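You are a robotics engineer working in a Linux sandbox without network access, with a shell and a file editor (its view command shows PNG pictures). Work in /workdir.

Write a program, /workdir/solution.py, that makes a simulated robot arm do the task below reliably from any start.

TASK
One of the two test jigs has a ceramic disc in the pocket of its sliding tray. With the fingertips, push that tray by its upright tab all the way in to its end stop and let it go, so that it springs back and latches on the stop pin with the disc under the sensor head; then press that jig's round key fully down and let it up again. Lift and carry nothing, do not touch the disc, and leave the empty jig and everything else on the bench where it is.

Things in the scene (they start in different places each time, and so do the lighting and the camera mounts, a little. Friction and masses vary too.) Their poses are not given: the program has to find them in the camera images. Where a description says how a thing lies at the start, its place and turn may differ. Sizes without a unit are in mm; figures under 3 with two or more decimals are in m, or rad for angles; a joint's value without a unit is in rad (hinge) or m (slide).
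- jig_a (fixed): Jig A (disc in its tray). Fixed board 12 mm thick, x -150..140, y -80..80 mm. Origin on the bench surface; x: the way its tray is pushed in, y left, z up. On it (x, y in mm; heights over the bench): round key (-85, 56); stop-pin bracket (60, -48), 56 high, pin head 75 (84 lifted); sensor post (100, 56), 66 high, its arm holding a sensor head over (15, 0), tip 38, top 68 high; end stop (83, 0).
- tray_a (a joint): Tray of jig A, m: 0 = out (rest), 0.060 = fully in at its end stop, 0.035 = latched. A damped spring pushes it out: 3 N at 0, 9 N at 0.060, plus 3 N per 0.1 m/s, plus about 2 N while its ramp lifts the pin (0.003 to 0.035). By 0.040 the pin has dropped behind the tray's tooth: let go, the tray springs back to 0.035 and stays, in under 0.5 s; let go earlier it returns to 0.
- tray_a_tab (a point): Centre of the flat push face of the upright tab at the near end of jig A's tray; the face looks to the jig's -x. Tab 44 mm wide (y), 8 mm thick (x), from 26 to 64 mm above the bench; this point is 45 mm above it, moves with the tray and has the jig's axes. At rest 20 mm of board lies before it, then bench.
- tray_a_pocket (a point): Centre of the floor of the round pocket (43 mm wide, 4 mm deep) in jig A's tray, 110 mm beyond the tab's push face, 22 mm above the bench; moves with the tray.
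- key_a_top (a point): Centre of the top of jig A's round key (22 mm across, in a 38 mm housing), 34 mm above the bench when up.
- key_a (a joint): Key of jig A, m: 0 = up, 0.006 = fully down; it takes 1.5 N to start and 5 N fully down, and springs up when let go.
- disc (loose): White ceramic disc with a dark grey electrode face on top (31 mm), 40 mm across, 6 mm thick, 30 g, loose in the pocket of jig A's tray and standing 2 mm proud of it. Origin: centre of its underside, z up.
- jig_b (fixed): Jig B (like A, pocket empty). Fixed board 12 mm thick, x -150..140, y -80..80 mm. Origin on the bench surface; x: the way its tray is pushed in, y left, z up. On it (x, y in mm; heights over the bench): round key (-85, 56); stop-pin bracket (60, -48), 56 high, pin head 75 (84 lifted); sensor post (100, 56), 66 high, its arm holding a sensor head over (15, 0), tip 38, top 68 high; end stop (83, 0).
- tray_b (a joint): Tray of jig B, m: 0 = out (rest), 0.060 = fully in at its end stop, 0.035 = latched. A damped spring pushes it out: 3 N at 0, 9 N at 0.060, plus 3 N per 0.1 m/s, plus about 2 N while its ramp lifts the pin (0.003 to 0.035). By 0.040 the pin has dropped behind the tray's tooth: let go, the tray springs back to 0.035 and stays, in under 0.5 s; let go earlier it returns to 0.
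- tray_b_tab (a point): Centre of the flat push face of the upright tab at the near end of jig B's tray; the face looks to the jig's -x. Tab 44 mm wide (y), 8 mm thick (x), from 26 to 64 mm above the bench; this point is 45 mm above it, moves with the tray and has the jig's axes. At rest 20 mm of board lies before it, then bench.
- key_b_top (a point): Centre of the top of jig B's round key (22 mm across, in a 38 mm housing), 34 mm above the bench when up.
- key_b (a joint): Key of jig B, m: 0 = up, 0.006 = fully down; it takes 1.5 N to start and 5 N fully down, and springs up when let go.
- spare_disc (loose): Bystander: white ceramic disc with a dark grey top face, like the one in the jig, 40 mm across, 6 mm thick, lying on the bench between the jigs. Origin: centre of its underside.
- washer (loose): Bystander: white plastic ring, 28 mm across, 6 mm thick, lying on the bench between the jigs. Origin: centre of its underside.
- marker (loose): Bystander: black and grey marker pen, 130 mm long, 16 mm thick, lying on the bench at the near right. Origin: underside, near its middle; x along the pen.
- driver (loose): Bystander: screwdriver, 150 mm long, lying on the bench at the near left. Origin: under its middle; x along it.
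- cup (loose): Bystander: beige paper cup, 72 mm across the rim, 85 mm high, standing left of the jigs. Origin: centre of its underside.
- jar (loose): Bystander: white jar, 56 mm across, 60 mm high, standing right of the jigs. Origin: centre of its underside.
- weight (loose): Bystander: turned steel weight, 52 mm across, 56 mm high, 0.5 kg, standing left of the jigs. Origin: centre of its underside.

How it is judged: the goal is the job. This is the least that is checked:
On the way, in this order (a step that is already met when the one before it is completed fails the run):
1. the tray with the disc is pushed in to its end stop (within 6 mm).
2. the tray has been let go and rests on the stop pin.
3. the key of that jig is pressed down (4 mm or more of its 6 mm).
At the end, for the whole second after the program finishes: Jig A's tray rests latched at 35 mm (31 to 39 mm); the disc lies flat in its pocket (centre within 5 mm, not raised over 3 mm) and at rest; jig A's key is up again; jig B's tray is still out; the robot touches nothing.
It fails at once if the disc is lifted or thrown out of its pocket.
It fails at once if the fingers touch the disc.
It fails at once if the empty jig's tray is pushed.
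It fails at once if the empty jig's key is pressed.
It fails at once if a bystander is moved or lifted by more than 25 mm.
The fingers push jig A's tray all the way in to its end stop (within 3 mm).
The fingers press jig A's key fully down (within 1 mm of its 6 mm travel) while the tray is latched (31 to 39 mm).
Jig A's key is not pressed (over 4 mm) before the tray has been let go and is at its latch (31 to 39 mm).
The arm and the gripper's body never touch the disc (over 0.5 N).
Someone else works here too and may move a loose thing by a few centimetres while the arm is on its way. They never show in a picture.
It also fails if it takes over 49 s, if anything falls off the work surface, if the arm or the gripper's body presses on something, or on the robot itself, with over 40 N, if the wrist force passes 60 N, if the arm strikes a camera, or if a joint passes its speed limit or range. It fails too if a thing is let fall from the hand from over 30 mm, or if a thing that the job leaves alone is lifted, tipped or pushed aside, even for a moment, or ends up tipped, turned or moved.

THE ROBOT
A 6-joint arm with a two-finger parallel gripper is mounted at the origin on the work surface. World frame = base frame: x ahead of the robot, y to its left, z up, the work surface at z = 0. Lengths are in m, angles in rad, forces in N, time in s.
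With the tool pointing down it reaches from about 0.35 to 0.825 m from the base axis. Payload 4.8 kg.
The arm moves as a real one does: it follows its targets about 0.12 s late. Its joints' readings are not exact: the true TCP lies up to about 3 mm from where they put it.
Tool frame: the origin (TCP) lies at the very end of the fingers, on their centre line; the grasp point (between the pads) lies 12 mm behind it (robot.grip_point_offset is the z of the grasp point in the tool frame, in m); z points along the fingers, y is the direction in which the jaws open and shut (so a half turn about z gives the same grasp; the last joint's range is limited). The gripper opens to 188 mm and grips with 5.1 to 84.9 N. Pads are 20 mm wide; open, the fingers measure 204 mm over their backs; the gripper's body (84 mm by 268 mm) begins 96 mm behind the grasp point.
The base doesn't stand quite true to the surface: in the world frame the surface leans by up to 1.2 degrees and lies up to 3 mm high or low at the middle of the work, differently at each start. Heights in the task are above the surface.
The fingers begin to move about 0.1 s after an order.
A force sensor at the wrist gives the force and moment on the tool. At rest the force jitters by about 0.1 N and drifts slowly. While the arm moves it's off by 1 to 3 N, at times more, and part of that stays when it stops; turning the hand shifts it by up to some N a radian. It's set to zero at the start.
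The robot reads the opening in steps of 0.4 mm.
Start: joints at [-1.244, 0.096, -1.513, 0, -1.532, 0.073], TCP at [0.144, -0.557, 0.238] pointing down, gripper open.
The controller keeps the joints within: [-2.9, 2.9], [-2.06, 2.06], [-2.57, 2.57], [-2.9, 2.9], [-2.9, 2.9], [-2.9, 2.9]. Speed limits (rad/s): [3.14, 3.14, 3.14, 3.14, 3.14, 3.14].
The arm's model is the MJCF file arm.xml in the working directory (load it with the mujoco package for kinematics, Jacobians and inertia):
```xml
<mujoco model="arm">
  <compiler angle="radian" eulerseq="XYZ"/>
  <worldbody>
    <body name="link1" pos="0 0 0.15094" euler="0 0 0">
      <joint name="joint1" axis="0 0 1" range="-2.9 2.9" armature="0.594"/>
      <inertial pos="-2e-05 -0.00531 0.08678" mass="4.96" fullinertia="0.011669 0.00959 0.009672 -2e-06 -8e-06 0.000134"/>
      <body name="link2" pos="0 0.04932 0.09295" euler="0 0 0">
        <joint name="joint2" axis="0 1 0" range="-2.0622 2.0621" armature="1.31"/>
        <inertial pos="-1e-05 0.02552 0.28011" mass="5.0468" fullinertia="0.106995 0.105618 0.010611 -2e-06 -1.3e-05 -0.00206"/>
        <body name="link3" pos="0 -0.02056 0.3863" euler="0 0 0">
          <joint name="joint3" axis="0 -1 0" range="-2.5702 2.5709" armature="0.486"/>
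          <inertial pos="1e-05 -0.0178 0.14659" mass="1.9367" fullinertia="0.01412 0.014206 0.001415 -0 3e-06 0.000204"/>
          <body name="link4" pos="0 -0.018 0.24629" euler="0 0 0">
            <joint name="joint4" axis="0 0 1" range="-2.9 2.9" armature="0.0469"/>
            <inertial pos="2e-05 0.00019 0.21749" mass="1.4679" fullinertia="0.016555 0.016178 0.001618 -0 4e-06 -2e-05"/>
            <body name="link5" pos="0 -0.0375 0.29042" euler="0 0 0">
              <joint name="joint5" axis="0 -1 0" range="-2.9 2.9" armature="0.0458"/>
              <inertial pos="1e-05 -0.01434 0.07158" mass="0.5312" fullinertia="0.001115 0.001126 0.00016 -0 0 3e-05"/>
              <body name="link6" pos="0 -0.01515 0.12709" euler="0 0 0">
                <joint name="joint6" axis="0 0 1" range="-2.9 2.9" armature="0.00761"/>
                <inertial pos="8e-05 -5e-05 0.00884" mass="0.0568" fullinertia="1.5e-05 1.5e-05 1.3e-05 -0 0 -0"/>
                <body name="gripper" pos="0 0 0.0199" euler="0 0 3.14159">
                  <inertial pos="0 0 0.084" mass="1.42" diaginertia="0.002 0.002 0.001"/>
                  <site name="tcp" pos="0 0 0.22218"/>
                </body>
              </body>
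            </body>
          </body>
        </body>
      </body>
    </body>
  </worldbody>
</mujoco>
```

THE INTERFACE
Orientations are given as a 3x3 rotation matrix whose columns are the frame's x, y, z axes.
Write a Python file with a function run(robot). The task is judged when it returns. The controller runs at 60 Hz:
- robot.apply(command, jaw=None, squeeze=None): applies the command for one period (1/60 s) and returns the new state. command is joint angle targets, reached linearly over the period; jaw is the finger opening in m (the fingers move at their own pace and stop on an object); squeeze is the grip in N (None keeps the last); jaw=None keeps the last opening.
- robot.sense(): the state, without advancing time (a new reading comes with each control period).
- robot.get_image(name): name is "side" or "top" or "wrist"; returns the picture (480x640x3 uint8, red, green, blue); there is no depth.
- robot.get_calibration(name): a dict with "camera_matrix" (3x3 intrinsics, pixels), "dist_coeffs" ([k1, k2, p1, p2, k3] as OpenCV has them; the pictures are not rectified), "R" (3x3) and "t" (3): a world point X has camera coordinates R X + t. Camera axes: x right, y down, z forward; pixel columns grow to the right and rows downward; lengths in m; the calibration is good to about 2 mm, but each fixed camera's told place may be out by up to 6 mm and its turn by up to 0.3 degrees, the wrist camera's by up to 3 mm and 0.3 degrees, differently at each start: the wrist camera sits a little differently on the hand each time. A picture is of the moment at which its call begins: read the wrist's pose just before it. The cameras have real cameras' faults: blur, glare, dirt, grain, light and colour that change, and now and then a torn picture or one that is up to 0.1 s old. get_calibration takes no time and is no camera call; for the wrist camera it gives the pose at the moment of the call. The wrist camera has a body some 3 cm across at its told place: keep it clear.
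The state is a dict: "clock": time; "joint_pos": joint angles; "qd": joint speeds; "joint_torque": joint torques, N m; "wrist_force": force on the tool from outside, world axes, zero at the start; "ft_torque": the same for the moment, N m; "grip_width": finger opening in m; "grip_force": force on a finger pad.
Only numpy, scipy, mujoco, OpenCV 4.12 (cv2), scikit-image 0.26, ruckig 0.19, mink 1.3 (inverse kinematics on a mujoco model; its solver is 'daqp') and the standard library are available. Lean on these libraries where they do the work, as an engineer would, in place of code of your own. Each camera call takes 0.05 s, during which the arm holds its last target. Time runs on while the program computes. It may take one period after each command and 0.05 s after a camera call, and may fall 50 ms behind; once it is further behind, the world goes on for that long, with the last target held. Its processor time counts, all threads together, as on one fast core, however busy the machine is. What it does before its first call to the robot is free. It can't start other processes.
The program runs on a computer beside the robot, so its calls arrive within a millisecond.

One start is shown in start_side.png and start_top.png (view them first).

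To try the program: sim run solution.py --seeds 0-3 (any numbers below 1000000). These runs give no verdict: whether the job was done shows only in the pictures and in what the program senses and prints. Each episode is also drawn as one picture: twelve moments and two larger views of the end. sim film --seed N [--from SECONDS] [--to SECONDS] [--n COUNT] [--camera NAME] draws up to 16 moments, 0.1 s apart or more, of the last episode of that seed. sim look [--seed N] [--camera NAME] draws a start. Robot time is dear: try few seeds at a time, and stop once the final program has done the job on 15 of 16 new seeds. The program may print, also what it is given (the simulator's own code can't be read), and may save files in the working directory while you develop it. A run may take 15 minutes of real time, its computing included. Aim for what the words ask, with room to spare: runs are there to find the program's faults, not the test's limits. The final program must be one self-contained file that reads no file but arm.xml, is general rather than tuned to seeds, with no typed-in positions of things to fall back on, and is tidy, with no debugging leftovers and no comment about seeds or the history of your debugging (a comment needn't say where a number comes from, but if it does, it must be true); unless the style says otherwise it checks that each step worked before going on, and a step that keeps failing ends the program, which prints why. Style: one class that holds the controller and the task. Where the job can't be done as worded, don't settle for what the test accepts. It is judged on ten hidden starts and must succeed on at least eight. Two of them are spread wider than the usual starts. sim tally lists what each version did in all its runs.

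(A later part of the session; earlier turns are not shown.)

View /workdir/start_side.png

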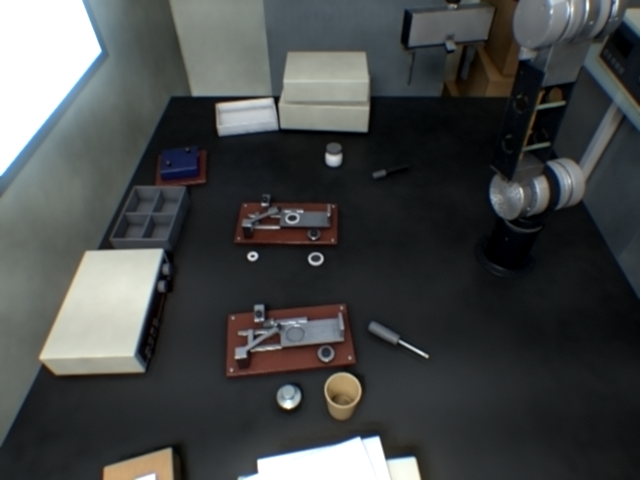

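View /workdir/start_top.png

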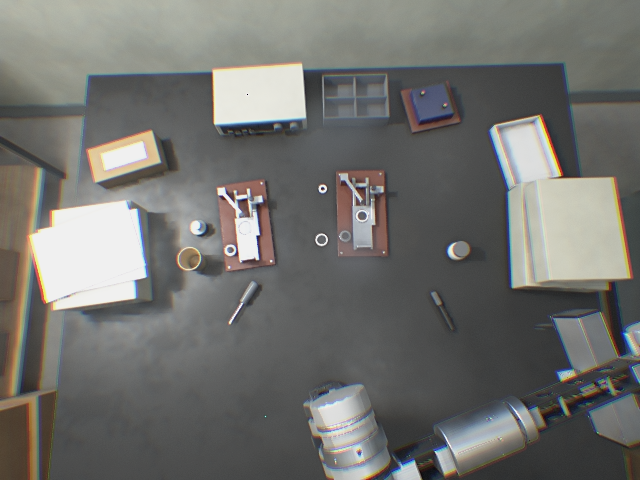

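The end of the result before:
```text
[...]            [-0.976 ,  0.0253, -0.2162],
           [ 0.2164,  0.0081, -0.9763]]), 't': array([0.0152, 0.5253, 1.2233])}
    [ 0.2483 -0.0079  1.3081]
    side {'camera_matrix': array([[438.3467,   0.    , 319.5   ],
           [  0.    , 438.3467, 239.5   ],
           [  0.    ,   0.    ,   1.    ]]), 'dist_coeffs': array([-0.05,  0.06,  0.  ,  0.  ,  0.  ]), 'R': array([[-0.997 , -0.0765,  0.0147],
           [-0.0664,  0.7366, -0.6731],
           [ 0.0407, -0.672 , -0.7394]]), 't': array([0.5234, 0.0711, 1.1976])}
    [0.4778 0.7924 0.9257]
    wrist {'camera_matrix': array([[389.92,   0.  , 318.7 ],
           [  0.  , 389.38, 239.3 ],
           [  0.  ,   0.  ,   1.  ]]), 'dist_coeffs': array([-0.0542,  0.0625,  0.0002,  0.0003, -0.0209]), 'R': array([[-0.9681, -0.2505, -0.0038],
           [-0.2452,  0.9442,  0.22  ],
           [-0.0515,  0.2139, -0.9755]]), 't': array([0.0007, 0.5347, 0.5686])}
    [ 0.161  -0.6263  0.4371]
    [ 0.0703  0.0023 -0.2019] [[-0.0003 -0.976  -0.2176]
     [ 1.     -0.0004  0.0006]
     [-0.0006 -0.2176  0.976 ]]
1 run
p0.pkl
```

```bash
cd /workdir; cat > p1.py <<'E'
import numpy as np, mujoco, pickle, time, cv2, os
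from scipy.spatial.transform import Rotation as Rot
m=mujoco.MjModel.from_xml_path('arm.xml'); d=mujoco.MjData(m)
def fk(q):
    d.qpos[:]=q; mujoco.mj_kinematics(m,d); mujoco.mj_comPos(m,d)
    return d.site_xpos[0].copy(), d.site_xmat[0].reshape(3,3).copy()
def ik(p,yaw,q):
    R=Rot.from_euler('z',yaw).as_matrix()@np.diag([1,-1,-1]); q=q.copy(); J=np.zeros((6,6))
    for _ in range(100):
        a,B=fk(q); e=np.r_[p-a,Rot.from_matrix(R@B.T).as_rotvec()]
        if np.abs(e).max()<1e-6:break
        mujoco.mj_jacSite(m,d,J[:3],J[3:],0); dq=np.linalg.solve(J.T@J+1e-5*np.eye(6),J.T@e); q+=dq/max(1,np.abs(dq).max()/.2)
    return q
def proj(c,X):
    return cv2.projectPoints(X.reshape(-1,3),cv2.Rodrigues(c['R'])[0],c['t'],c['camera_matrix'],c['dist_coeffs'])[0].reshape(X.shape[:-1]+(2,))
def coarse(c,im):
    s=.004; xs=np.arange(.2,1.05,s); ys=np.arange(-.65,.65,s)
    X=np.stack(np.meshgrid(xs,ys,[.012],indexing='ij'),-1)[:,:,0]
    o=cv2.remap(im.astype('f4'),proj(c,X).astype('f4'),None,1); o=cv2.GaussianBlur(o,(0,0),1)
    r,g,b=o.transpose(2,0,1); red=np.clip(((r-g)-np.abs(g-b))/(r+20)/.15,0,1)
    k=np.arange(-48,49)*s; U,V=np.meshgrid(k,k,indexing='ij'); yaws=np.radians(np.arange(-60,61,2)); S=[]
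    for a in yaws:
        x=U*np.cos(a)+V*np.sin(a); y=-U*np.sin(a)+V*np.cos(a)
        e=np.maximum(abs(x+.005)-.145,abs(y)-.08); i=(e<0)&(e>-.025); out=(e>0)&(e<.015)
        S.append(cv2.filter2D(red,-1,(i/i.sum()-out/out.sum()).astype('f4')))
    S=np.array(S); res=[]
    for _ in range(3):
        a,i,j=np.unravel_index(S.argmax(),S.shape); res.append((xs[i],ys[j],yaws[a],S.max())); S[:,np.hypot(X[...,0]-xs[i],X[...,1]-ys[j])<.15]=-1
    return np.array(res)
def run(robot):
    np.set_printoptions(precision=4,suppress=True)
    o={}
    def snap(k,n,N=3): o[k]=(robot.get_calibration(n),[robot.get_image(n) for _ in range(N)],robot.sense())
    snap('top','top'); snap('side','side')
    J=coarse(o['top'][0],np.median(o['top'][1],0)); print(J); o['J']=J
    q=robot.sense()['joint_pos']
    def go(q1,T,jaw=None):
        nonlocal q
        for u in np.linspace(0,1,int(T*60)): robot.apply(q+(q1-q)*u**3*(10-15*u+6*u*u),jaw=jaw)
        q=q1
        for _ in range(25): robot.apply(q)
    J=J[:2][np.argsort(J[:2,1])]; o['J']=J
    for k,(x,y,a,_) in enumerate(J):
        u=np.array([np.cos(a),np.sin(a),0])
        go(ik(np.array([x,y,.23])-.025*u,a,q),2); snap(f'w{k}','wrist')
    go(ik(np.array([x,y,.12])-.11*u,a,q),1.2); snap('near','wrist')
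    go(ik(np.array([x,y,.12])-.16*u,a,q),2.5,0.); snap('closed','wrist'); snap('cs','side'); print(robot.sense(), q)
    pickle.dump(o,open(f'd/a_{J[0,0]:.3f}_{J[0,1]:.3f}.pkl','wb'))
E
sim run p1.py --seeds 1-4; ls d; python3 -c "
import pickle,glob,cv2,numpy as np
rows=[]
for f in sorted(glob.glob('d/a_*')):
    o=pickle.load(open(f,'rb')); rows.append(np.hstack([o[k][1][0] for k in ['w0','w1','near']]))
cv2.imwrite('m.png',np.vstack(rows)[...,::-1])
cv2.imwrite('m2.png',cv2.resize(np.hstack([o[k][1][0] for k in ['closed','cs']])[...,::-1],None,fx=1.5,fy=1.5))"
```

View /workdir/m.png

View /workdir/m2.png

```text
seed 1: ran (11.86 s, 0.14 s of it while the program computed)
  peaks (forces smoothed over 0.04 s; joint_speed as a share of its limit): {'wrist_N': 3.6, 'joint_speed': 0.27}
  printed:
    [[ 0.532   0.126   0.1047  0.7051]
     [ 0.66   -0.258   0.2443  0.6829]
     [ 1.024  -0.334   0.      0.2469]]
    {'clock': 10.5583, 'joint_pos': array([ 0.3931, -0.3648, -2.1527,  0.0004, -1.3537,  0.2884]), 'qd': array([-0.0003,  0.001 , -0.0003, -0.0009, -0.    ,  0.0005]), 'joint_torque': array([  3.9796, -16.2342,  13.9319,  -2.1185,  -0.7994,   0.1766]), 'wrist_force': array([ 1.1554,  6.6848, -1.3102]), 'ft_torque': array([ 0.0942, -0.0032,  0.1018]), 'grip_force': 0.0, 'grip_width': 0.00039} [ 0.3931 -0.3648 -2.1527  0.     -1.3537  0.2884]
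seed 2: ran (11.97 s, 0.25 s of it while the program computed)
  peaks (forces smoothed over 0.04 s; joint_speed as a share of its limit): {'wrist_N': 3.96, 'joint_speed': 0.37}
  printed:
    [[ 0.592   0.27   -0.2443  0.5175]
     [ 0.604  -0.058   0.      0.5141]
     [ 1.048  -0.35    0.0698  0.3163]]
    {'clock': 10.6667, 'joint_pos': array([ 0.6937,  0.0395, -1.7966, -0.0004, -1.3055,  0.9381]), 'qd': array([-0.0002,  0.    , -0.0005, -0.001 , -0.0005, -0.0013]), 'joint_torque': array([  4.0791, -31.9347,  13.5431,  -1.2449,   0.7206,   0.1452]), 'wrist_force': array([ 0.1175,  1.9228, -1.804 ]), 'ft_torque': array([ 0.043 , -0.0276, -0.0257]), 'grip_force': 0.0, 'grip_width': 0.00039} [ 0.6937  0.0395 -1.7966 -0.     -1.3055  0.938 ]
seed 3: ran (11.99 s, 0.28 s of it while the program computed)
  peaks (forces smoothed over 0.04 s; joint_speed as a share of its limit): {'wrist_N': 3.86, 'joint_speed': 0.29}
  printed:
    [[ 0.628   0.114   0.      0.6275]
     [ 0.556  -0.202   0.0349  0.575 ]
     [ 1.048  -0.35    0.0698  0.2913]]
    {'clock': 10.6917, 'joint_pos': array([ 0.326 , -0.0998, -1.9328,  0.0002, -1.3086,  0.326 ]), 'qd': array([ 0.0002, -0.0006, -0.0004,  0.0002,  0.0006,  0.0004]), 'joint_torque': array([  4.2886, -26.7993,  13.5028,  -1.365 ,  -0.9014,   0.1776]), 'wrist_force': array([-1.7558, -0.1397, -1.8263]), 'ft_torque': array([0.0027, 0.0113, 0.0097]), 'grip_force': 0.0, 'grip_width': 0.00039} [ 0.326  -0.0999 -1.9328 -0.     -1.3086  0.326 ]
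seed 4: ran (12.01 s, 0.29 s of it while the program computed)
  peaks (forces smoothed over 0.04 s; joint_speed as a share of its limit): {'wrist_N': 3.85, 'joint_speed': 0.34}
  printed:
    [[ 0.632  -0.114  -0.2443  0.6035]
     [ 0.712   0.078  -0.2443  0.6017]
     [ 1.024  -0.338   0.      0.2508]]
    {'clock': 10.7083, 'joint_pos': array([ 0.2803,  0.1262, -1.7045,  0.0002, -1.3108,  0.5247]), 'qd': array([-0.0005, -0.0001,  0.0005, -0.0002, -0.0002,  0.0006]), 'joint_torque': array([  4.1946, -34.5394,  13.6962,  -0.4335,   0.8284,   0.1124]), 'wrist_force': array([ 3.4067, -1.2132, -1.4855]), 'ft_torque': array([ 0.0023, -0.1075,  0.0302]), 'grip_force': 0.0, 'grip_width': 0.00039} [ 0.2803  0.1262 -1.7045 -0.     -1.3109  0.5247]
seed 1 drawn, picture: /workdir/pics/film_5_1.png
seed 2 drawn, picture: /workdir/pics/film_5_2.png
seed 3 drawn, picture: /workdir/pics/film_5_3.png
seed 4 drawn, picture: /workdir/pics/film_5_4.png
4 run
a_0.556_-0.202.pkl
a_0.604_-0.058.pkl
a_0.632_-0.114.pkl
a_0.660_-0.258.pkl
p0.pkl
```

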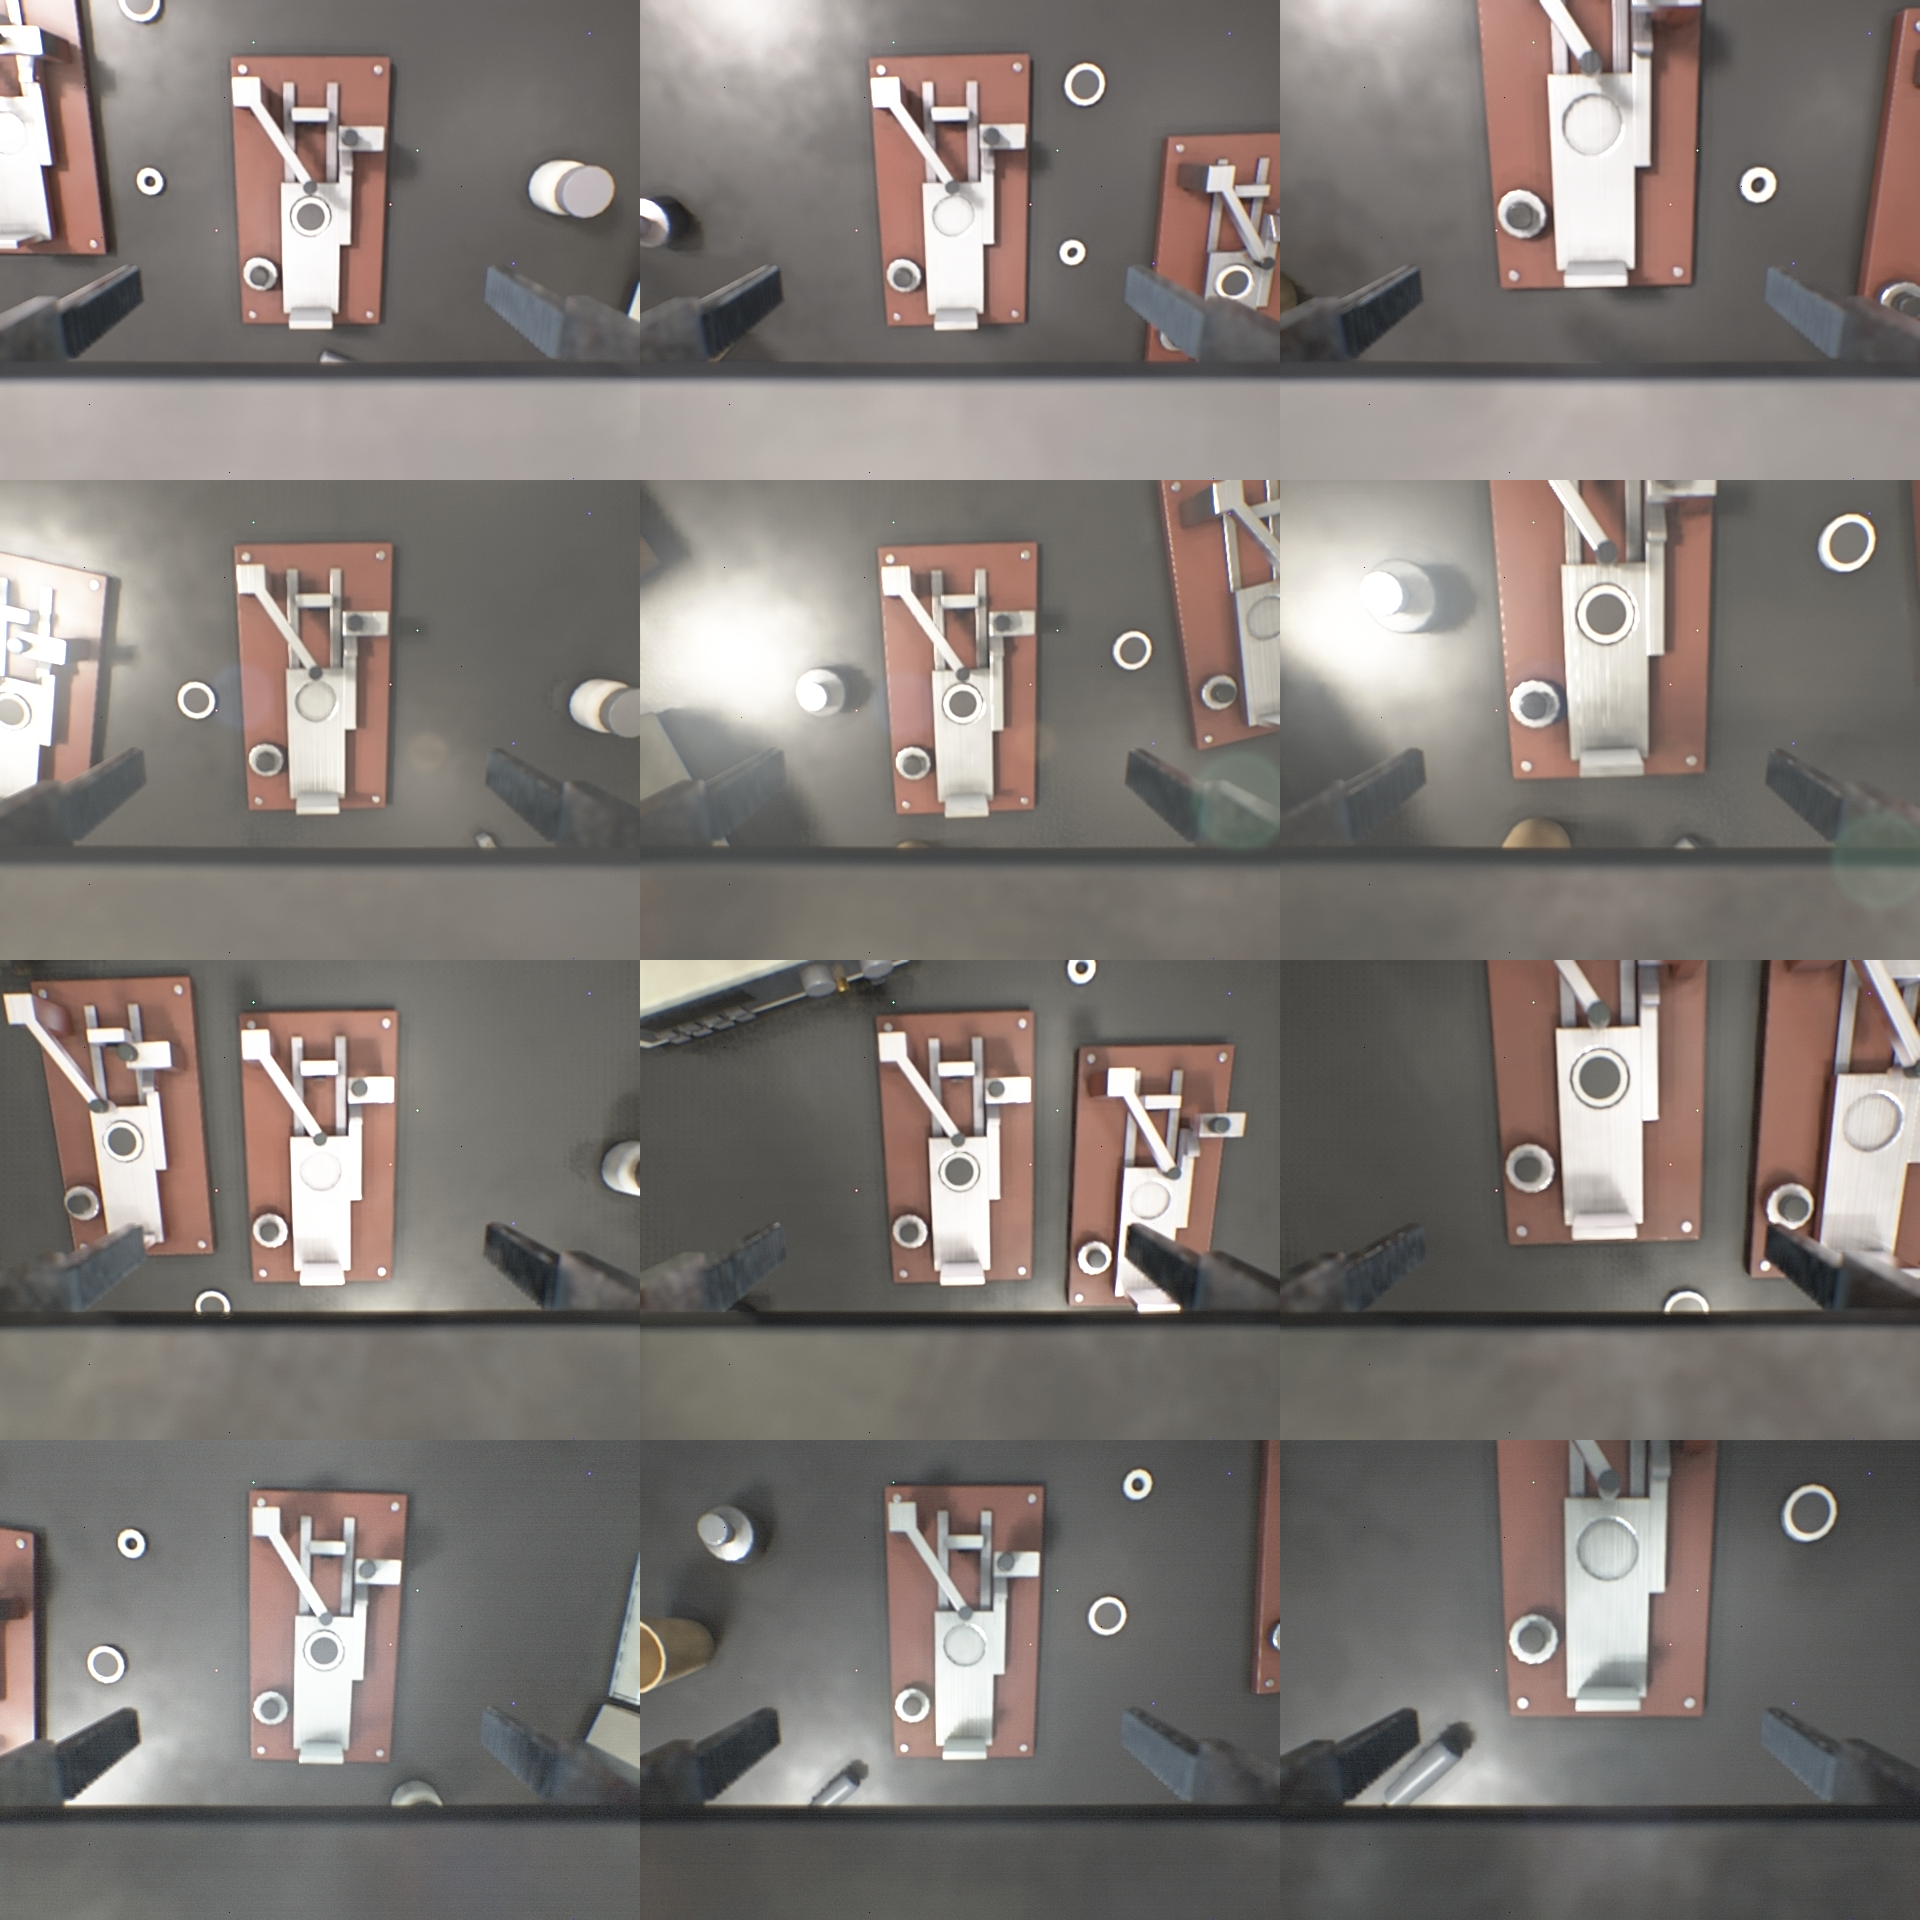

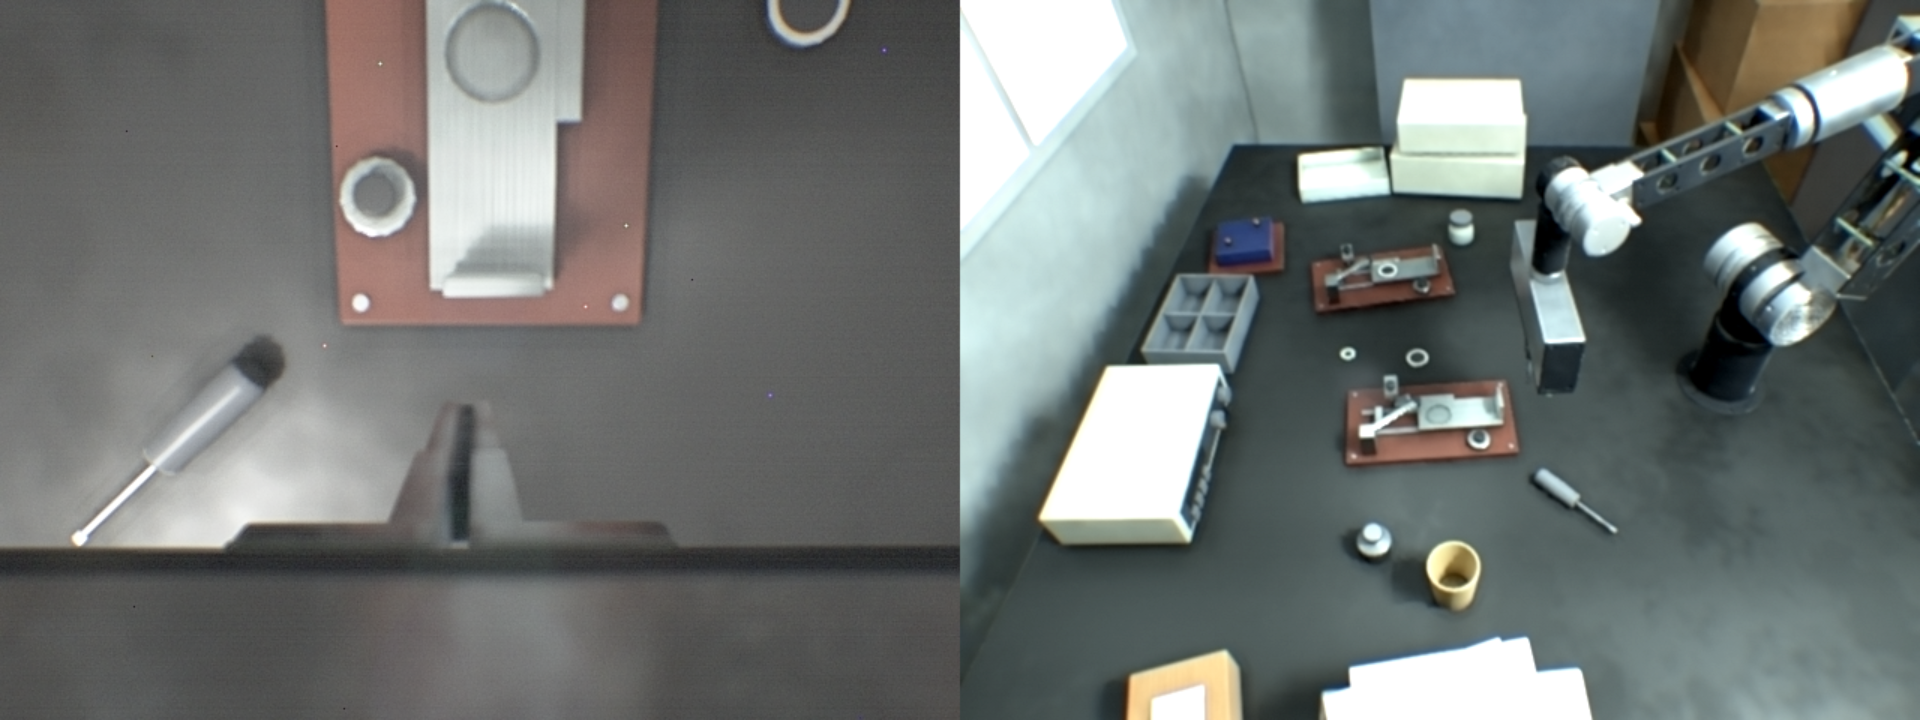

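```bash
cd /workdir; cat > t.py <<'E'
import pickle,glob,cv2,numpy as np
from p1 import proj
rows=[]
for f in sorted(glob.glob('d/a_*'))[::2]:
    o=pickle.load(open(f,'rb'))
    for k,j in (('w0',0),('near',1)):
        x,y,a,_=o['J'][j]; u,v=np.meshgrid(np.arange(170,-170,-.4)/1e3,np.arange(100,-100,-.4)/1e3,indexing='ij')
        X=np.stack([x+u*np.cos(a)-v*np.sin(a),y+u*np.sin(a)+v*np.cos(a),u*0+.012],-1)
        rows.append(cv2.remap(np.median(o[k][1],0).astype('u1'),proj(o[k][0],X).astype('f4'),None,2))
cv2.imwrite('m.png',np.hstack(rows)[...,::-1])
o=pickle.load(open('d/p0.pkl','rb'))
from scipy.optimize import least_squares
for a,b in [((536,179),(283,84)),((549,280),(367,84))]:
    r=least_squares(lambda X:np.r_[proj(o['top'][0],X)-a,proj(o['side'][0],X)-b],[.5,-.5,.1]); print(r.x,r.fun)
from p1 import fk
for f in sorted(glob.glob('d/a_*')):
    o=pickle.load(open(f,'rb'))
    for k in ('w0','closed'):
        c=o[k][0];p,R=fk(o[k][2]['joint_pos']); print(k,(R.T@(-c['R'].T@c['t']-p)).round(4),proj(c,p).round(1))
E
python3 t.py
```

View /workdir/m.png

```text
[ 0.69069344 -0.65397578  0.13865144] [ 0.23184334 -4.48937542  4.93196537  2.09873239]
[ 0.3862205  -0.63779853  0.16331942] [ 0.86151614 -5.69501696  6.79941979  2.41747491]
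w0 [ 0.0703  0.0023 -0.2018] [314.3 284.5]
closed [ 0.0703  0.0023 -0.2018] [314.2 284.5]
w0 [ 0.0702  0.0023 -0.2017] [314.3 284.4]
closed [ 0.0703  0.0023 -0.2018] [314.2 284.5]
w0 [ 0.0702  0.0023 -0.2017] [314.3 284.4]
closed [ 0.0703  0.0023 -0.2018] [314.2 284.5]
w0 [ 0.0703  0.0023 -0.2018] [314.2 284.5]
closed [ 0.0703  0.0023 -0.2018] [314.2 284.5]
```

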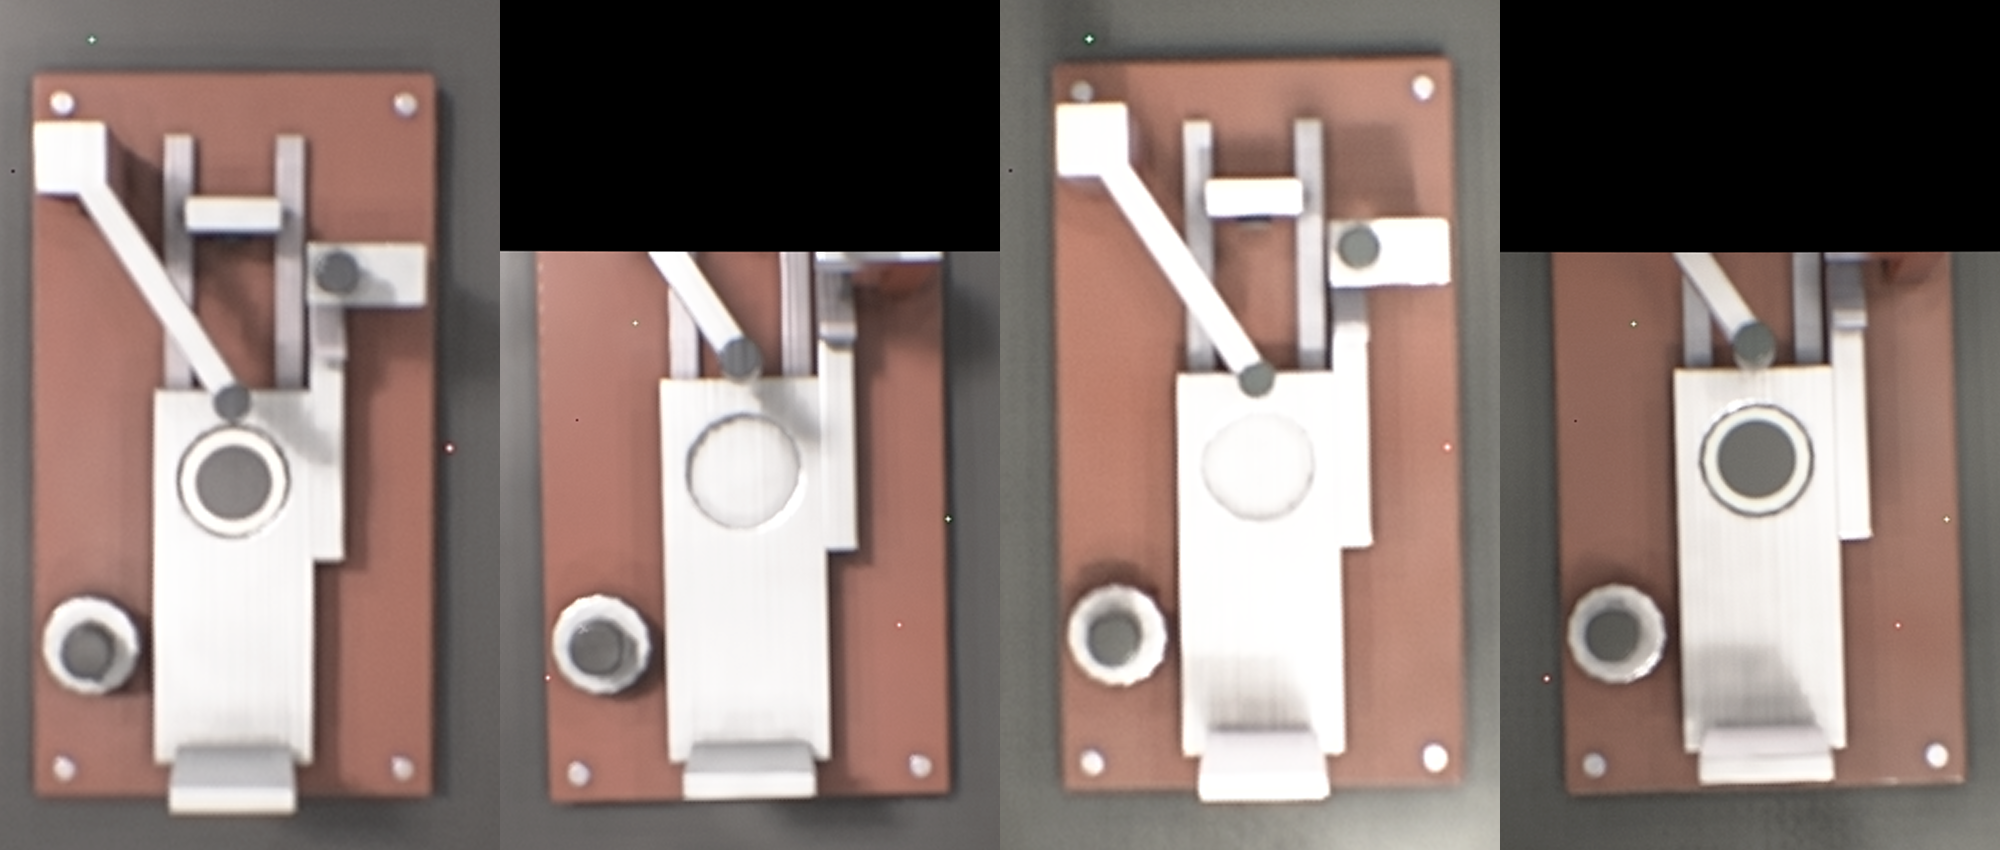

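```bash
cd /workdir; cat > solution.py <<'E'
"""Latch the tray of the jig that holds the disc, then press that jig's key.

The fixed cameras find the two boards roughly. The wrist camera then measures each jig
and tells which one holds the disc. The tray's end stop and the bottom of the key's
travel are found by force. Units are m, rad, N and s. A jig pose is (x, y, z, yaw,
pitch, roll); a hand pose is (x, y, z, yaw) of the TCP with the fingers pointing down.
"""
from collections import deque

import cv2
import mink
import mujoco
import numpy as np
from ruckig import InputParameter, Ruckig, Trajectory
from scipy.optimize import least_squares
from scipy.spatial.transform import Rotation

DT = 1 / 60
LAG_TICKS = 7
TIME_LIMIT = 46.0
REACH = (0.33, 0.83)

# The jig, in its own frame.
BOARD_CENTRE = np.array([-0.005, 0.0, 0.012])
BOARD_HALF = (0.145, 0.080)
TAB = np.array([-0.130, 0.0, 0.045])
DISC_FACE = np.array([-0.020, 0.0, 0.028])
DISC_FACE_RADIUS = 0.0155
KEY_TOP = np.array([-0.085, 0.056, 0.034])
TRAY_TRAVEL = 0.060
TRAY_LATCH = 0.035
KEY_TRAVEL = 0.006
BRIGHT, DARK = 1, -1
LANDMARKS = [  # round things: centre, radius, shade against their surroundings
    ((0.128, 0.068, 0.0135), 0.0045, BRIGHT),  # corner screws
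    ((0.128, -0.068, 0.0135), 0.0045, BRIGHT),
    ((-0.138, 0.068, 0.0135), 0.0045, BRIGHT),
    ((-0.138, -0.068, 0.0135), 0.0045, BRIGHT),
    (KEY_TOP, 0.011, DARK),
    ((0.015, 0.0, 0.068), 0.006, DARK),  # sensor head
    ((0.060, -0.048, 0.075), 0.007, DARK),  # pin head
]

# TCP places over a jig from which the wrist camera sees it; the later ones dodge glare.
VIEWPOINTS = [(-0.035, 0.0, 0.23), (-0.050, 0.07, 0.23), (-0.050, -0.07, 0.23)]
HOVER_HEIGHT = 0.105
PUSH_HEIGHT = 0.041
FINGER_HALF_WIDTH = 0.010
STANDOFF = 0.012  # gap between the fingers and the tab or key before a stroke
PLACE_TOLERANCE = 0.007  # how far a stop may lie from where the camera puts it

TRANSIT_SPEED = 0.35
APPROACH_SPEED = 0.07
PUSH_SPEED = 0.03
CREEP_SPEED = 0.004
STOP_FORCE = 10.0  # force beyond a spring's own that means its hard stop is reached
TRAY_SPRING_FORCE = 9.0
KEY_SPRING_FORCE = 5.0
BUMP_FORCE = 10.0
ATTEMPTS = 2


class JigTask:
    """Arm controller, perception and task. A step that fails raises RuntimeError."""

    def __init__(self, robot):
        cv2.setNumThreads(1)
        self.robot = robot
        model = mujoco.MjModel.from_xml_path("arm.xml")
        self.commanded = mink.Configuration(model)
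        self.measured = mink.Configuration(model)
        self.limits = [mink.ConfigurationLimit(model)]
        self.tcp_task = mink.FrameTask("tcp", "site", position_cost=1.0, orientation_cost=0.5)
        self.state = robot.sense()
        self.forces = deque([self.state["wrist_force"]], maxlen=3)
        self.commanded.update(self.state["joint_pos"])
        start = self.commanded.get_transform_frame_to_world("tcp", "site").as_matrix()
        self.hand = np.r_[start[:3, 3], np.arctan2(start[1, 0], start[0, 0])]
        self.jaw = None

    # ---------------------------------------------------------------- motion

    def tcp(self):
        """Where the joint readings put the TCP."""
        self.measured.update(self.state["joint_pos"])
        return self.measured.get_transform_frame_to_world("tcp", "site").translation()

    def force(self):
        return np.mean(self.forces, axis=0)

    def step(self, hand):
        """Command a hand pose for one control period."""
        turn = mink.SO3.from_rpy_radians(np.pi, 0.0, hand[3])
        self.tcp_task.set_target(mink.SE3.from_rotation_and_translation(turn, hand[:3]))
        velocity = mink.solve_ik(self.commanded, [self.tcp_task], DT, "daqp",
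                                 damping=1e-6, limits=self.limits)
        self.commanded.integrate_inplace(velocity / max(1.0, np.abs(velocity).max() / 2.0), DT)
        self.state = self.robot.apply(self.commanded.q, jaw=self.jaw)
        self.forces.append(self.state["wrist_force"])
        self.hand = hand

    def hold(self, seconds):
        for _ in range(round(seconds / DT)):
            self.step(self.hand)

    def path(self, goal, speed):
        """Hand poses, one per period, along a smooth straight line to the goal."""
        delta = goal - self.hand
        length = max(np.linalg.norm(delta[:3]), 0.3 * abs(delta[3]), 1e-6)
        plan, trajectory = InputParameter(1), Trajectory(1)
        plan.current_position, plan.target_position = [0.0], [length]
        plan.max_velocity, plan.max_acceleration, plan.max_jerk = [speed], [0.7], [4.0]
        Ruckig(1).calculate(plan, trajectory)
        for t in np.arange(DT, trajectory.duration + DT, DT):
            remaining = 1 - trajectory.at_time(min(t, trajectory.duration))[0][0] / length
            yield goal - remaining * delta

    def move(self, goal, speed):
        for hand in self.path(goal, speed):
            self.step(hand)

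    def move_until(self, goal, speed, limit, tare):
        """Move until the force against the motion passes the limit; tell whether it did."""
        direction = goal[:3] - self.hand[:3]
        direction /= np.linalg.norm(direction)
        sent = deque([self.hand], maxlen=LAG_TICKS)
        for hand in [*self.path(goal, speed), *[goal] * LAG_TICKS]:
            self.step(hand)
            sent.append(hand)
            if (tare - self.force()) @ direction > limit:
                for earlier in reversed(sent):  # take back what the lagging arm has yet to do
                    self.step(earlier)
                return True
        return False

    def rise(self, height):
        if self.hand[2] < height:
            self.move(np.r_[self.hand[:2], height, self.hand[3]], 2 * APPROACH_SPEED)

    # -------------------------------------------------------------- geometry

    @staticmethod
    def to_world(jig, points):
        return np.asarray(points) @ Rotation.from_euler("ZYX", jig[3:]).as_matrix().T + jig[:3]

    @staticmethod
    def to_jig(jig, point):
        return Rotation.from_euler("ZYX", jig[3:]).inv().apply(point - jig[:3])

    def hand_at(self, jig, point):
        """Hand pose with the TCP at a point of the jig and the jaws across the tray."""
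        return np.r_[self.to_world(jig, point), jig[3]]

    @staticmethod
    def project(camera, points):
        pixels, _ = cv2.projectPoints(points.reshape(-1, 3), cv2.Rodrigues(camera["R"])[0],
                                      camera["t"], camera["camera_matrix"], camera["dist_coeffs"])
        return pixels.reshape(points.shape[:-1] + (2,))

    # ------------------------------------------------------------ perception

    def photograph(self, name):
        """A view: calibration and the median of three frames, which rejects a torn one."""
        camera = self.robot.get_calibration(name)
        frames = [self.robot.get_image(name) for _ in range(3)]
        return camera, np.median(frames, axis=0).astype(np.float32)

    def sample(self, view, grid):
        """The colours that a view shows at a grid of world points."""
        camera, image = view
        pixels = self.project(camera, grid).astype(np.float32)
        return cv2.remap(image, pixels, None, cv2.INTER_LINEAR)

    def redness(self, view, grid):
        """How much each grid point looks like the boards' brick red, from 0 to 1."""
        colours = cv2.GaussianBlur(self.sample(view, grid), (0, 0), 1)
        bench = np.median(colours, axis=(0, 1)) + 10
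        red, green, blue = np.moveaxis(colours * bench.mean() / bench, -1, 0)
        return np.clip((red - green - np.abs(green - blue)) / (0.15 * (red + 20)), 0, 1)

    def find_boards(self):
        """Rough poses of the two jigs, right one first: the best red board outlines."""
        cell = 0.004
        axes = np.arange(0.2, 1.1, cell), np.arange(-0.7, 0.7, cell), BOARD_CENTRE[2:]
        grid = np.stack(np.meshgrid(*axes, indexing="ij"), axis=-1)[:, :, 0]
        red = np.mean([self.redness(self.photograph(name), grid) for name in ("top", "side")],
                      axis=0)
        u, v = np.mgrid[-48:49, -48:49] * cell
        yaws = np.radians(np.arange(-76, 77, 2))
        scores = []
        for c, s in zip(np.cos(yaws), np.sin(yaws)):
            edge = np.maximum(abs(c * u + s * v - BOARD_CENTRE[0]) - BOARD_HALF[0],
                              abs(c * v - s * u) - BOARD_HALF[1])
            rim, outside = (edge > -0.025) & (edge < 0), (edge > 0) & (edge < 0.015)
            kernel = rim / rim.sum() - outside / outside.sum()
            scores.append(cv2.filter2D(red, -1, kernel, borderType=cv2.BORDER_CONSTANT))
        scores = np.array(scores)
        scores[:, np.hypot(grid[..., 0], grid[..., 1]) > REACH[1] - TAB[0]] = 0
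        boards = []
        for _ in range(2):
            k, i, j = np.unravel_index(scores.argmax(), scores.shape)
            if scores[k, i, j] < 0.15:
                raise RuntimeError("the fixed cameras do not show two jig boards")
            boards.append(np.r_[grid[i, j, :2], 0.0, yaws[k], 0.0, 0.0])
            scores[:, np.linalg.norm(grid - grid[i, j], axis=-1) < 0.15] = 0
        return sorted(boards, key=lambda jig: jig[1])

    def find_spot(self, view, jig, centre, radius, shade, search):
        """Find a round spot near a point of the jig.

        Returns its world position, its match score and its brightness over that of its rim.
        """
        cell = 0.0005
        size, slack = round((radius + 0.0035) / cell), round(search / cell)
        u, v = np.mgrid[-size - slack:size + slack + 1, -size - slack:size + slack + 1] * cell
        grid = self.to_world(jig, np.dstack([u, v, np.zeros_like(u)]) + centre)
        patch = self.sample(view, grid)[..., 1:].mean(axis=-1)
        distance = np.hypot(u, v)[slack:-slack, slack:-slack]
        inside = distance < radius
        rim = ~inside & (distance < size * cell)
        template = shade * cv2.GaussianBlur(inside.astype(np.float32), (0, 0), 1.5)
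        scores = cv2.matchTemplate(patch, template, cv2.TM_CCOEFF_NORMED,
                                   mask=(inside | rim).astype(np.uint8))
        scores[~np.isfinite(scores)] = 0
        i, j = np.unravel_index(scores.argmax(), scores.shape)
        spot = patch[i:i + 2 * size + 1, j:j + 2 * size + 1]
        brightness = (np.median(spot[inside]) + 1) / (np.median(spot[rim]) + 1)
        return grid[i + size, j + size], scores[i, j], brightness

    def fit_jig(self, view, jig):
        """Refine a jig pose on its landmarks in a wrist view; None if too few agree."""
        camera = view[0]
        centres = np.array([landmark[0] for landmark in LANDMARKS])

        def residuals(pose, points, pixels):
            errors = self.project(camera, self.to_world(pose, points)) - pixels
            return np.r_[errors.ravel(), pose[2] / 0.02, pose[4:] / 0.03]  # near a level bench

        for search in (0.018, 0.006):
            spots = [self.find_spot(view, jig, *landmark, search) for landmark in LANDMARKS]
            seen = np.array([score > 0.55 for _, score, _ in spots])
            if seen.sum() < 5:
                return None
            pixels = self.project(camera, np.array([place for place, _, _ in spots]))
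            fit = least_squares(residuals, jig, args=(centres[seen], pixels[seen]),
                                loss="soft_l1", f_scale=0.5, x_scale=0.01, max_nfev=60)
            jig = fit.x
        errors = np.linalg.norm(fit.fun[:2 * seen.sum()].reshape(-1, 2), axis=1)
        return jig if (errors < 1.5).sum() >= 5 and abs(jig[2]) < 0.022 else None

    def find_disc(self, view, jig, travel):
        """Tray travel shown by a disc seen near the given travel; None if none is there."""
        place, score, brightness = self.find_spot(view, jig, DISC_FACE + [travel, 0, 0],
                                                  DISC_FACE_RADIUS, DARK, 0.006)
        if score < 0.5 or brightness > 0.8:
            return None
        return self.to_jig(jig, place)[0] - DISC_FACE[0]

    def survey(self, jig, viewpoint):
        """Look at a jig with the wrist camera: the view, and the jig's pose or None."""
        hand = self.hand_at(jig, viewpoint)
        distance = np.linalg.norm(hand[:2])
        hand[:2] *= np.clip(distance, *REACH) / distance
        self.move(hand, TRANSIT_SPEED)
        self.hold(0.4)
        view = self.photograph("wrist")
        return view, self.fit_jig(view, jig)

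    # ------------------------------------------------------------------ task

    def find_loaded_jig(self):
        """Pose of the jig that has a disc in its pocket."""
        boards = self.find_boards()
        for viewpoint in VIEWPOINTS:
            for board in boards:
                view, jig = self.survey(board, viewpoint)
                if jig is not None and self.find_disc(view, jig, 0.0) is not None:
                    print(f"disc is in the jig at {jig[:3].round(3)}, yaw {jig[3]:.2f}")
                    return jig
            boards.reverse()
        raise RuntimeError("the wrist camera shows no jig with a disc in its pocket")

    def lower_fingers(self, jig, point):
        """Bring the shut fingers down to a free point of the jig; return the force there."""
        self.jaw = 0.0
        self.move(self.hand_at(jig, [*point[:2], HOVER_HEIGHT + 0.02]), TRANSIT_SPEED)
        deadline = self.state["clock"] + 4.0
        self.hold(0.25)
        while self.state["grip_width"] > 0.003:
            if self.state["clock"] > deadline:
                raise RuntimeError("the fingers do not shut")
            self.hold(0.1)
        if self.move_until(self.hand_at(jig, point), APPROACH_SPEED, BUMP_FORCE, self.force()):
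            raise RuntimeError("the fingers met something on the way down")
        self.hold(0.25)
        return self.force()

    def stroke(self, jig, touch, direction, travel, spring_force):
        """Push a sprung part to its hard stop, then back off so that its spring returns it.

        touch is the TCP's place at first contact and direction the way in, in the jig frame.
        """
        def at(depth):
            return self.hand_at(jig, touch + depth * direction)

        tare = self.lower_fingers(jig, touch - STANDOFF * direction)
        limit = spring_force + STOP_FORCE
        stopped = (self.move_until(at(travel - PLACE_TOLERANCE), PUSH_SPEED, limit, tare) or
                   self.move_until(at(travel + PLACE_TOLERANCE + 0.003), CREEP_SPEED, limit, tare))
        self.hold(0.4)
        depth = (self.to_jig(jig, self.tcp()) - touch) @ direction
        force = np.linalg.norm(self.force() - tare)
        self.move(at(-STANDOFF), 2 * PUSH_SPEED)
        if not stopped:
            raise RuntimeError(f"no hard stop felt after {depth * 1000:.1f} mm")
        if abs(depth - travel) > PLACE_TOLERANCE:
            raise RuntimeError(f"stopped at {depth * 1000:.1f} mm, not at {travel * 1000:.0f} mm")
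        return depth, force

    def latch_tray(self, jig):
        """Push the tray home, let it go and see that it latched; return the jig's new fit."""
        touch = np.array([TAB[0] - FINGER_HALF_WIDTH, TAB[1], PUSH_HEIGHT])
        depth, force = self.stroke(jig, touch, np.array([1.0, 0, 0]), TRAY_TRAVEL,
                                   TRAY_SPRING_FORCE)
        print(f"tray's end stop felt at {depth * 1000:.1f} mm with {force:.0f} N")
        self.rise(jig[2] + HOVER_HEIGHT)
        for viewpoint in VIEWPOINTS:
            view, seen = self.survey(jig, viewpoint)
            if seen is None:
                continue
            travel = self.find_disc(view, seen, TRAY_LATCH)
            if travel is not None and abs(travel - TRAY_LATCH) < 0.004:
                print(f"tray latched: the disc is {travel * 1000:.1f} mm in")
                return
            if self.find_disc(view, seen, 0.0) is not None:
                raise RuntimeError("the tray sprang back out")
        raise RuntimeError("the disc is not seen under the sensor head")

    def press_key(self, jig):
        depth, force = self.stroke(jig, KEY_TOP, np.array([0, 0, -1.0]), KEY_TRAVEL,
                                   KEY_SPRING_FORCE)
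        print(f"key's bottom felt at {depth * 1000:.1f} mm with {force:.0f} N")

    def attempt(self, action, seconds, *args):
        """Do a step that needs about this many seconds; if it fails, get clear and repeat."""
        name = action.__name__
        for _ in range(ATTEMPTS):
            if self.robot.sense()["clock"] + seconds > TIME_LIMIT:
                raise RuntimeError(f"no time left for {name}")
            try:
                return action(*args)
            except RuntimeError as error:
                print(f"{name} failed: {error}")
            finally:
                self.rise(HOVER_HEIGHT)
        raise RuntimeError(f"{name} keeps failing")

    def run(self):
        try:
            jig = self.attempt(self.find_loaded_jig, 15)
            self.attempt(self.latch_tray, 13, jig)
            self.attempt(self.press_key, 7, jig)
            print("done")
        except RuntimeError as error:
            print(f"giving up: {error}")
        self.hold(0.3)


def run(robot):
    JigTask(robot).run()
E
cat > tail.txt <<'E'

import pickle
class Dev(JigTask):
    log=[]; views=[]
    def step(s,h):
        super().step(h); s.log.append(np.r_[s.state['clock'],h,s.tcp(),s.state['wrist_force'],s.state['ft_torque'],s.state['grip_width']])
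    def photograph(s,n):
        v=super().photograph(n); s.views.append([n,v[0],v[1].astype('u1')]); return v
    def fit_jig(s,v,j):
        r=super().fit_jig(v,j); s.views[-1]+=[j,r]; return r
def run(robot):
    t=Dev(robot); t.log=[]; t.views=[]; t.run()
    import time
    n='d/r_%d_%d.pkl'%(time.time()%1e6,abs(t.views[0][1]['t'][0])*1e6); print(n)
    pickle.dump((np.array(t.log),t.views),open(n,'wb'))
E
cat > t.py <<'E'
import pickle,glob,time,numpy as np
from solution import *
np.set_printoptions(precision=4,suppress=True,linewidth=170)
class F:
    def sense(s): return o['top'][2]
    def get_calibration(s,n): s.i=-1; return o[n][0]
    def get_image(s,n): s.i+=1; return o[n][1][s.i]
for f in sorted(glob.glob('d/a_*')):
    o=pickle.load(open(f,'rb')); T=JigTask(F()); t=time.time(); B=T.find_boards(); print(time.time()-t)
    for k,b in enumerate(B):
        v=T.photograph(f'w{k}'); t=time.time(); j=T.fit_jig(v,b); print(b[:4],j,time.time()-t)
        S=[T.find_spot(v,j,*l,.006) for l in LANDMARKS]
        print('  ',[(((T.to_jig(j,s[0])-l[0])[:2]*1e3).round(1).tolist(),round(float(s[1]),2)) for s,l in zip(S,LANDMARKS)])
        print('  ',T.find_spot(v,j,DISC_FACE,DISC_FACE_RADIUS,DARK,.006)[1:],T.find_disc(v,j,0))
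E
python3 t.py
```

```text
0.380047082901001
[ 0.556  -0.204   0.      0.0349] [ 0.5561 -0.1954 -0.0005  0.034  -0.0251  0.0107] 0.07064390182495117
   [([0.5, 0.0], 0.96), ([0.0, 0.5], 0.97), ([0.0, 0.5], 0.96), ([-0.5, 0.5], 0.95), ([1.5, -1.5], 0.89), ([-0.5, -0.0], 0.68), ([-1.0, 6.0], 0.27)]
   (np.float32(0.96721476), np.float32(0.5292124)) -5.204170427930421e-17
[0.628 0.112 0.    0.   ] [ 0.6289  0.1182  0.0023  0.0217 -0.0249  0.0094] 0.06843185424804688
   [([0.5, -0.0], 0.96), ([-0.0, 0.5], 0.97), ([-0.5, -0.0], 0.95), ([-0.5, 0.0], 0.95), ([1.0, -1.5], 0.92), ([-0.5, -0.0], 0.61), ([-1.0, 6.0], 0.29)]
   (np.float32(-0.012168637), np.float32(1.0042166)) None
0.3798689842224121
[ 0.596 -0.06   0.     0.   ] [ 0.5979 -0.0558 -0.0011  0.0162 -0.0072  0.011 ] 0.06814217567443848
   [([0.5, -0.0], 0.95), ([-0.5, 0.0], 0.94), ([0.0, 0.5], 0.97), ([-0.5, 0.0], 0.96), ([2.0, -2.5], 0.91), ([-0.5, 0.0], 0.8), ([-0.5, 6.0], 0.46)]
   (np.float32(0.11034705), np.float32(0.98753065)) None
[ 0.592   0.268   0.     -0.2793] None 0.07211995124816895
Traceback (most recent call last):
  File "/workdir/t.py", line 12, in <module>
    S=[T.find_spot(v,j,*l,.006) for l in LANDMARKS]
       ~~~~~~~~~~~^^^^^^^^^^^^^
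  File "/workdir/solution.py", line 216, in find_spot
    grid = self.to_world(jig, np.dstack([u, v, np.zeros_like(u)]) + centre)
  File "/workdir/solution.py", line 144, in to_world
    return np.asarray(points) @ Rotation.from_euler("ZYX", jig[3:]).as_matrix().T + jig[:3]
                                                           ~~~^^^^
TypeError: 'NoneType' object is not subscriptable
```

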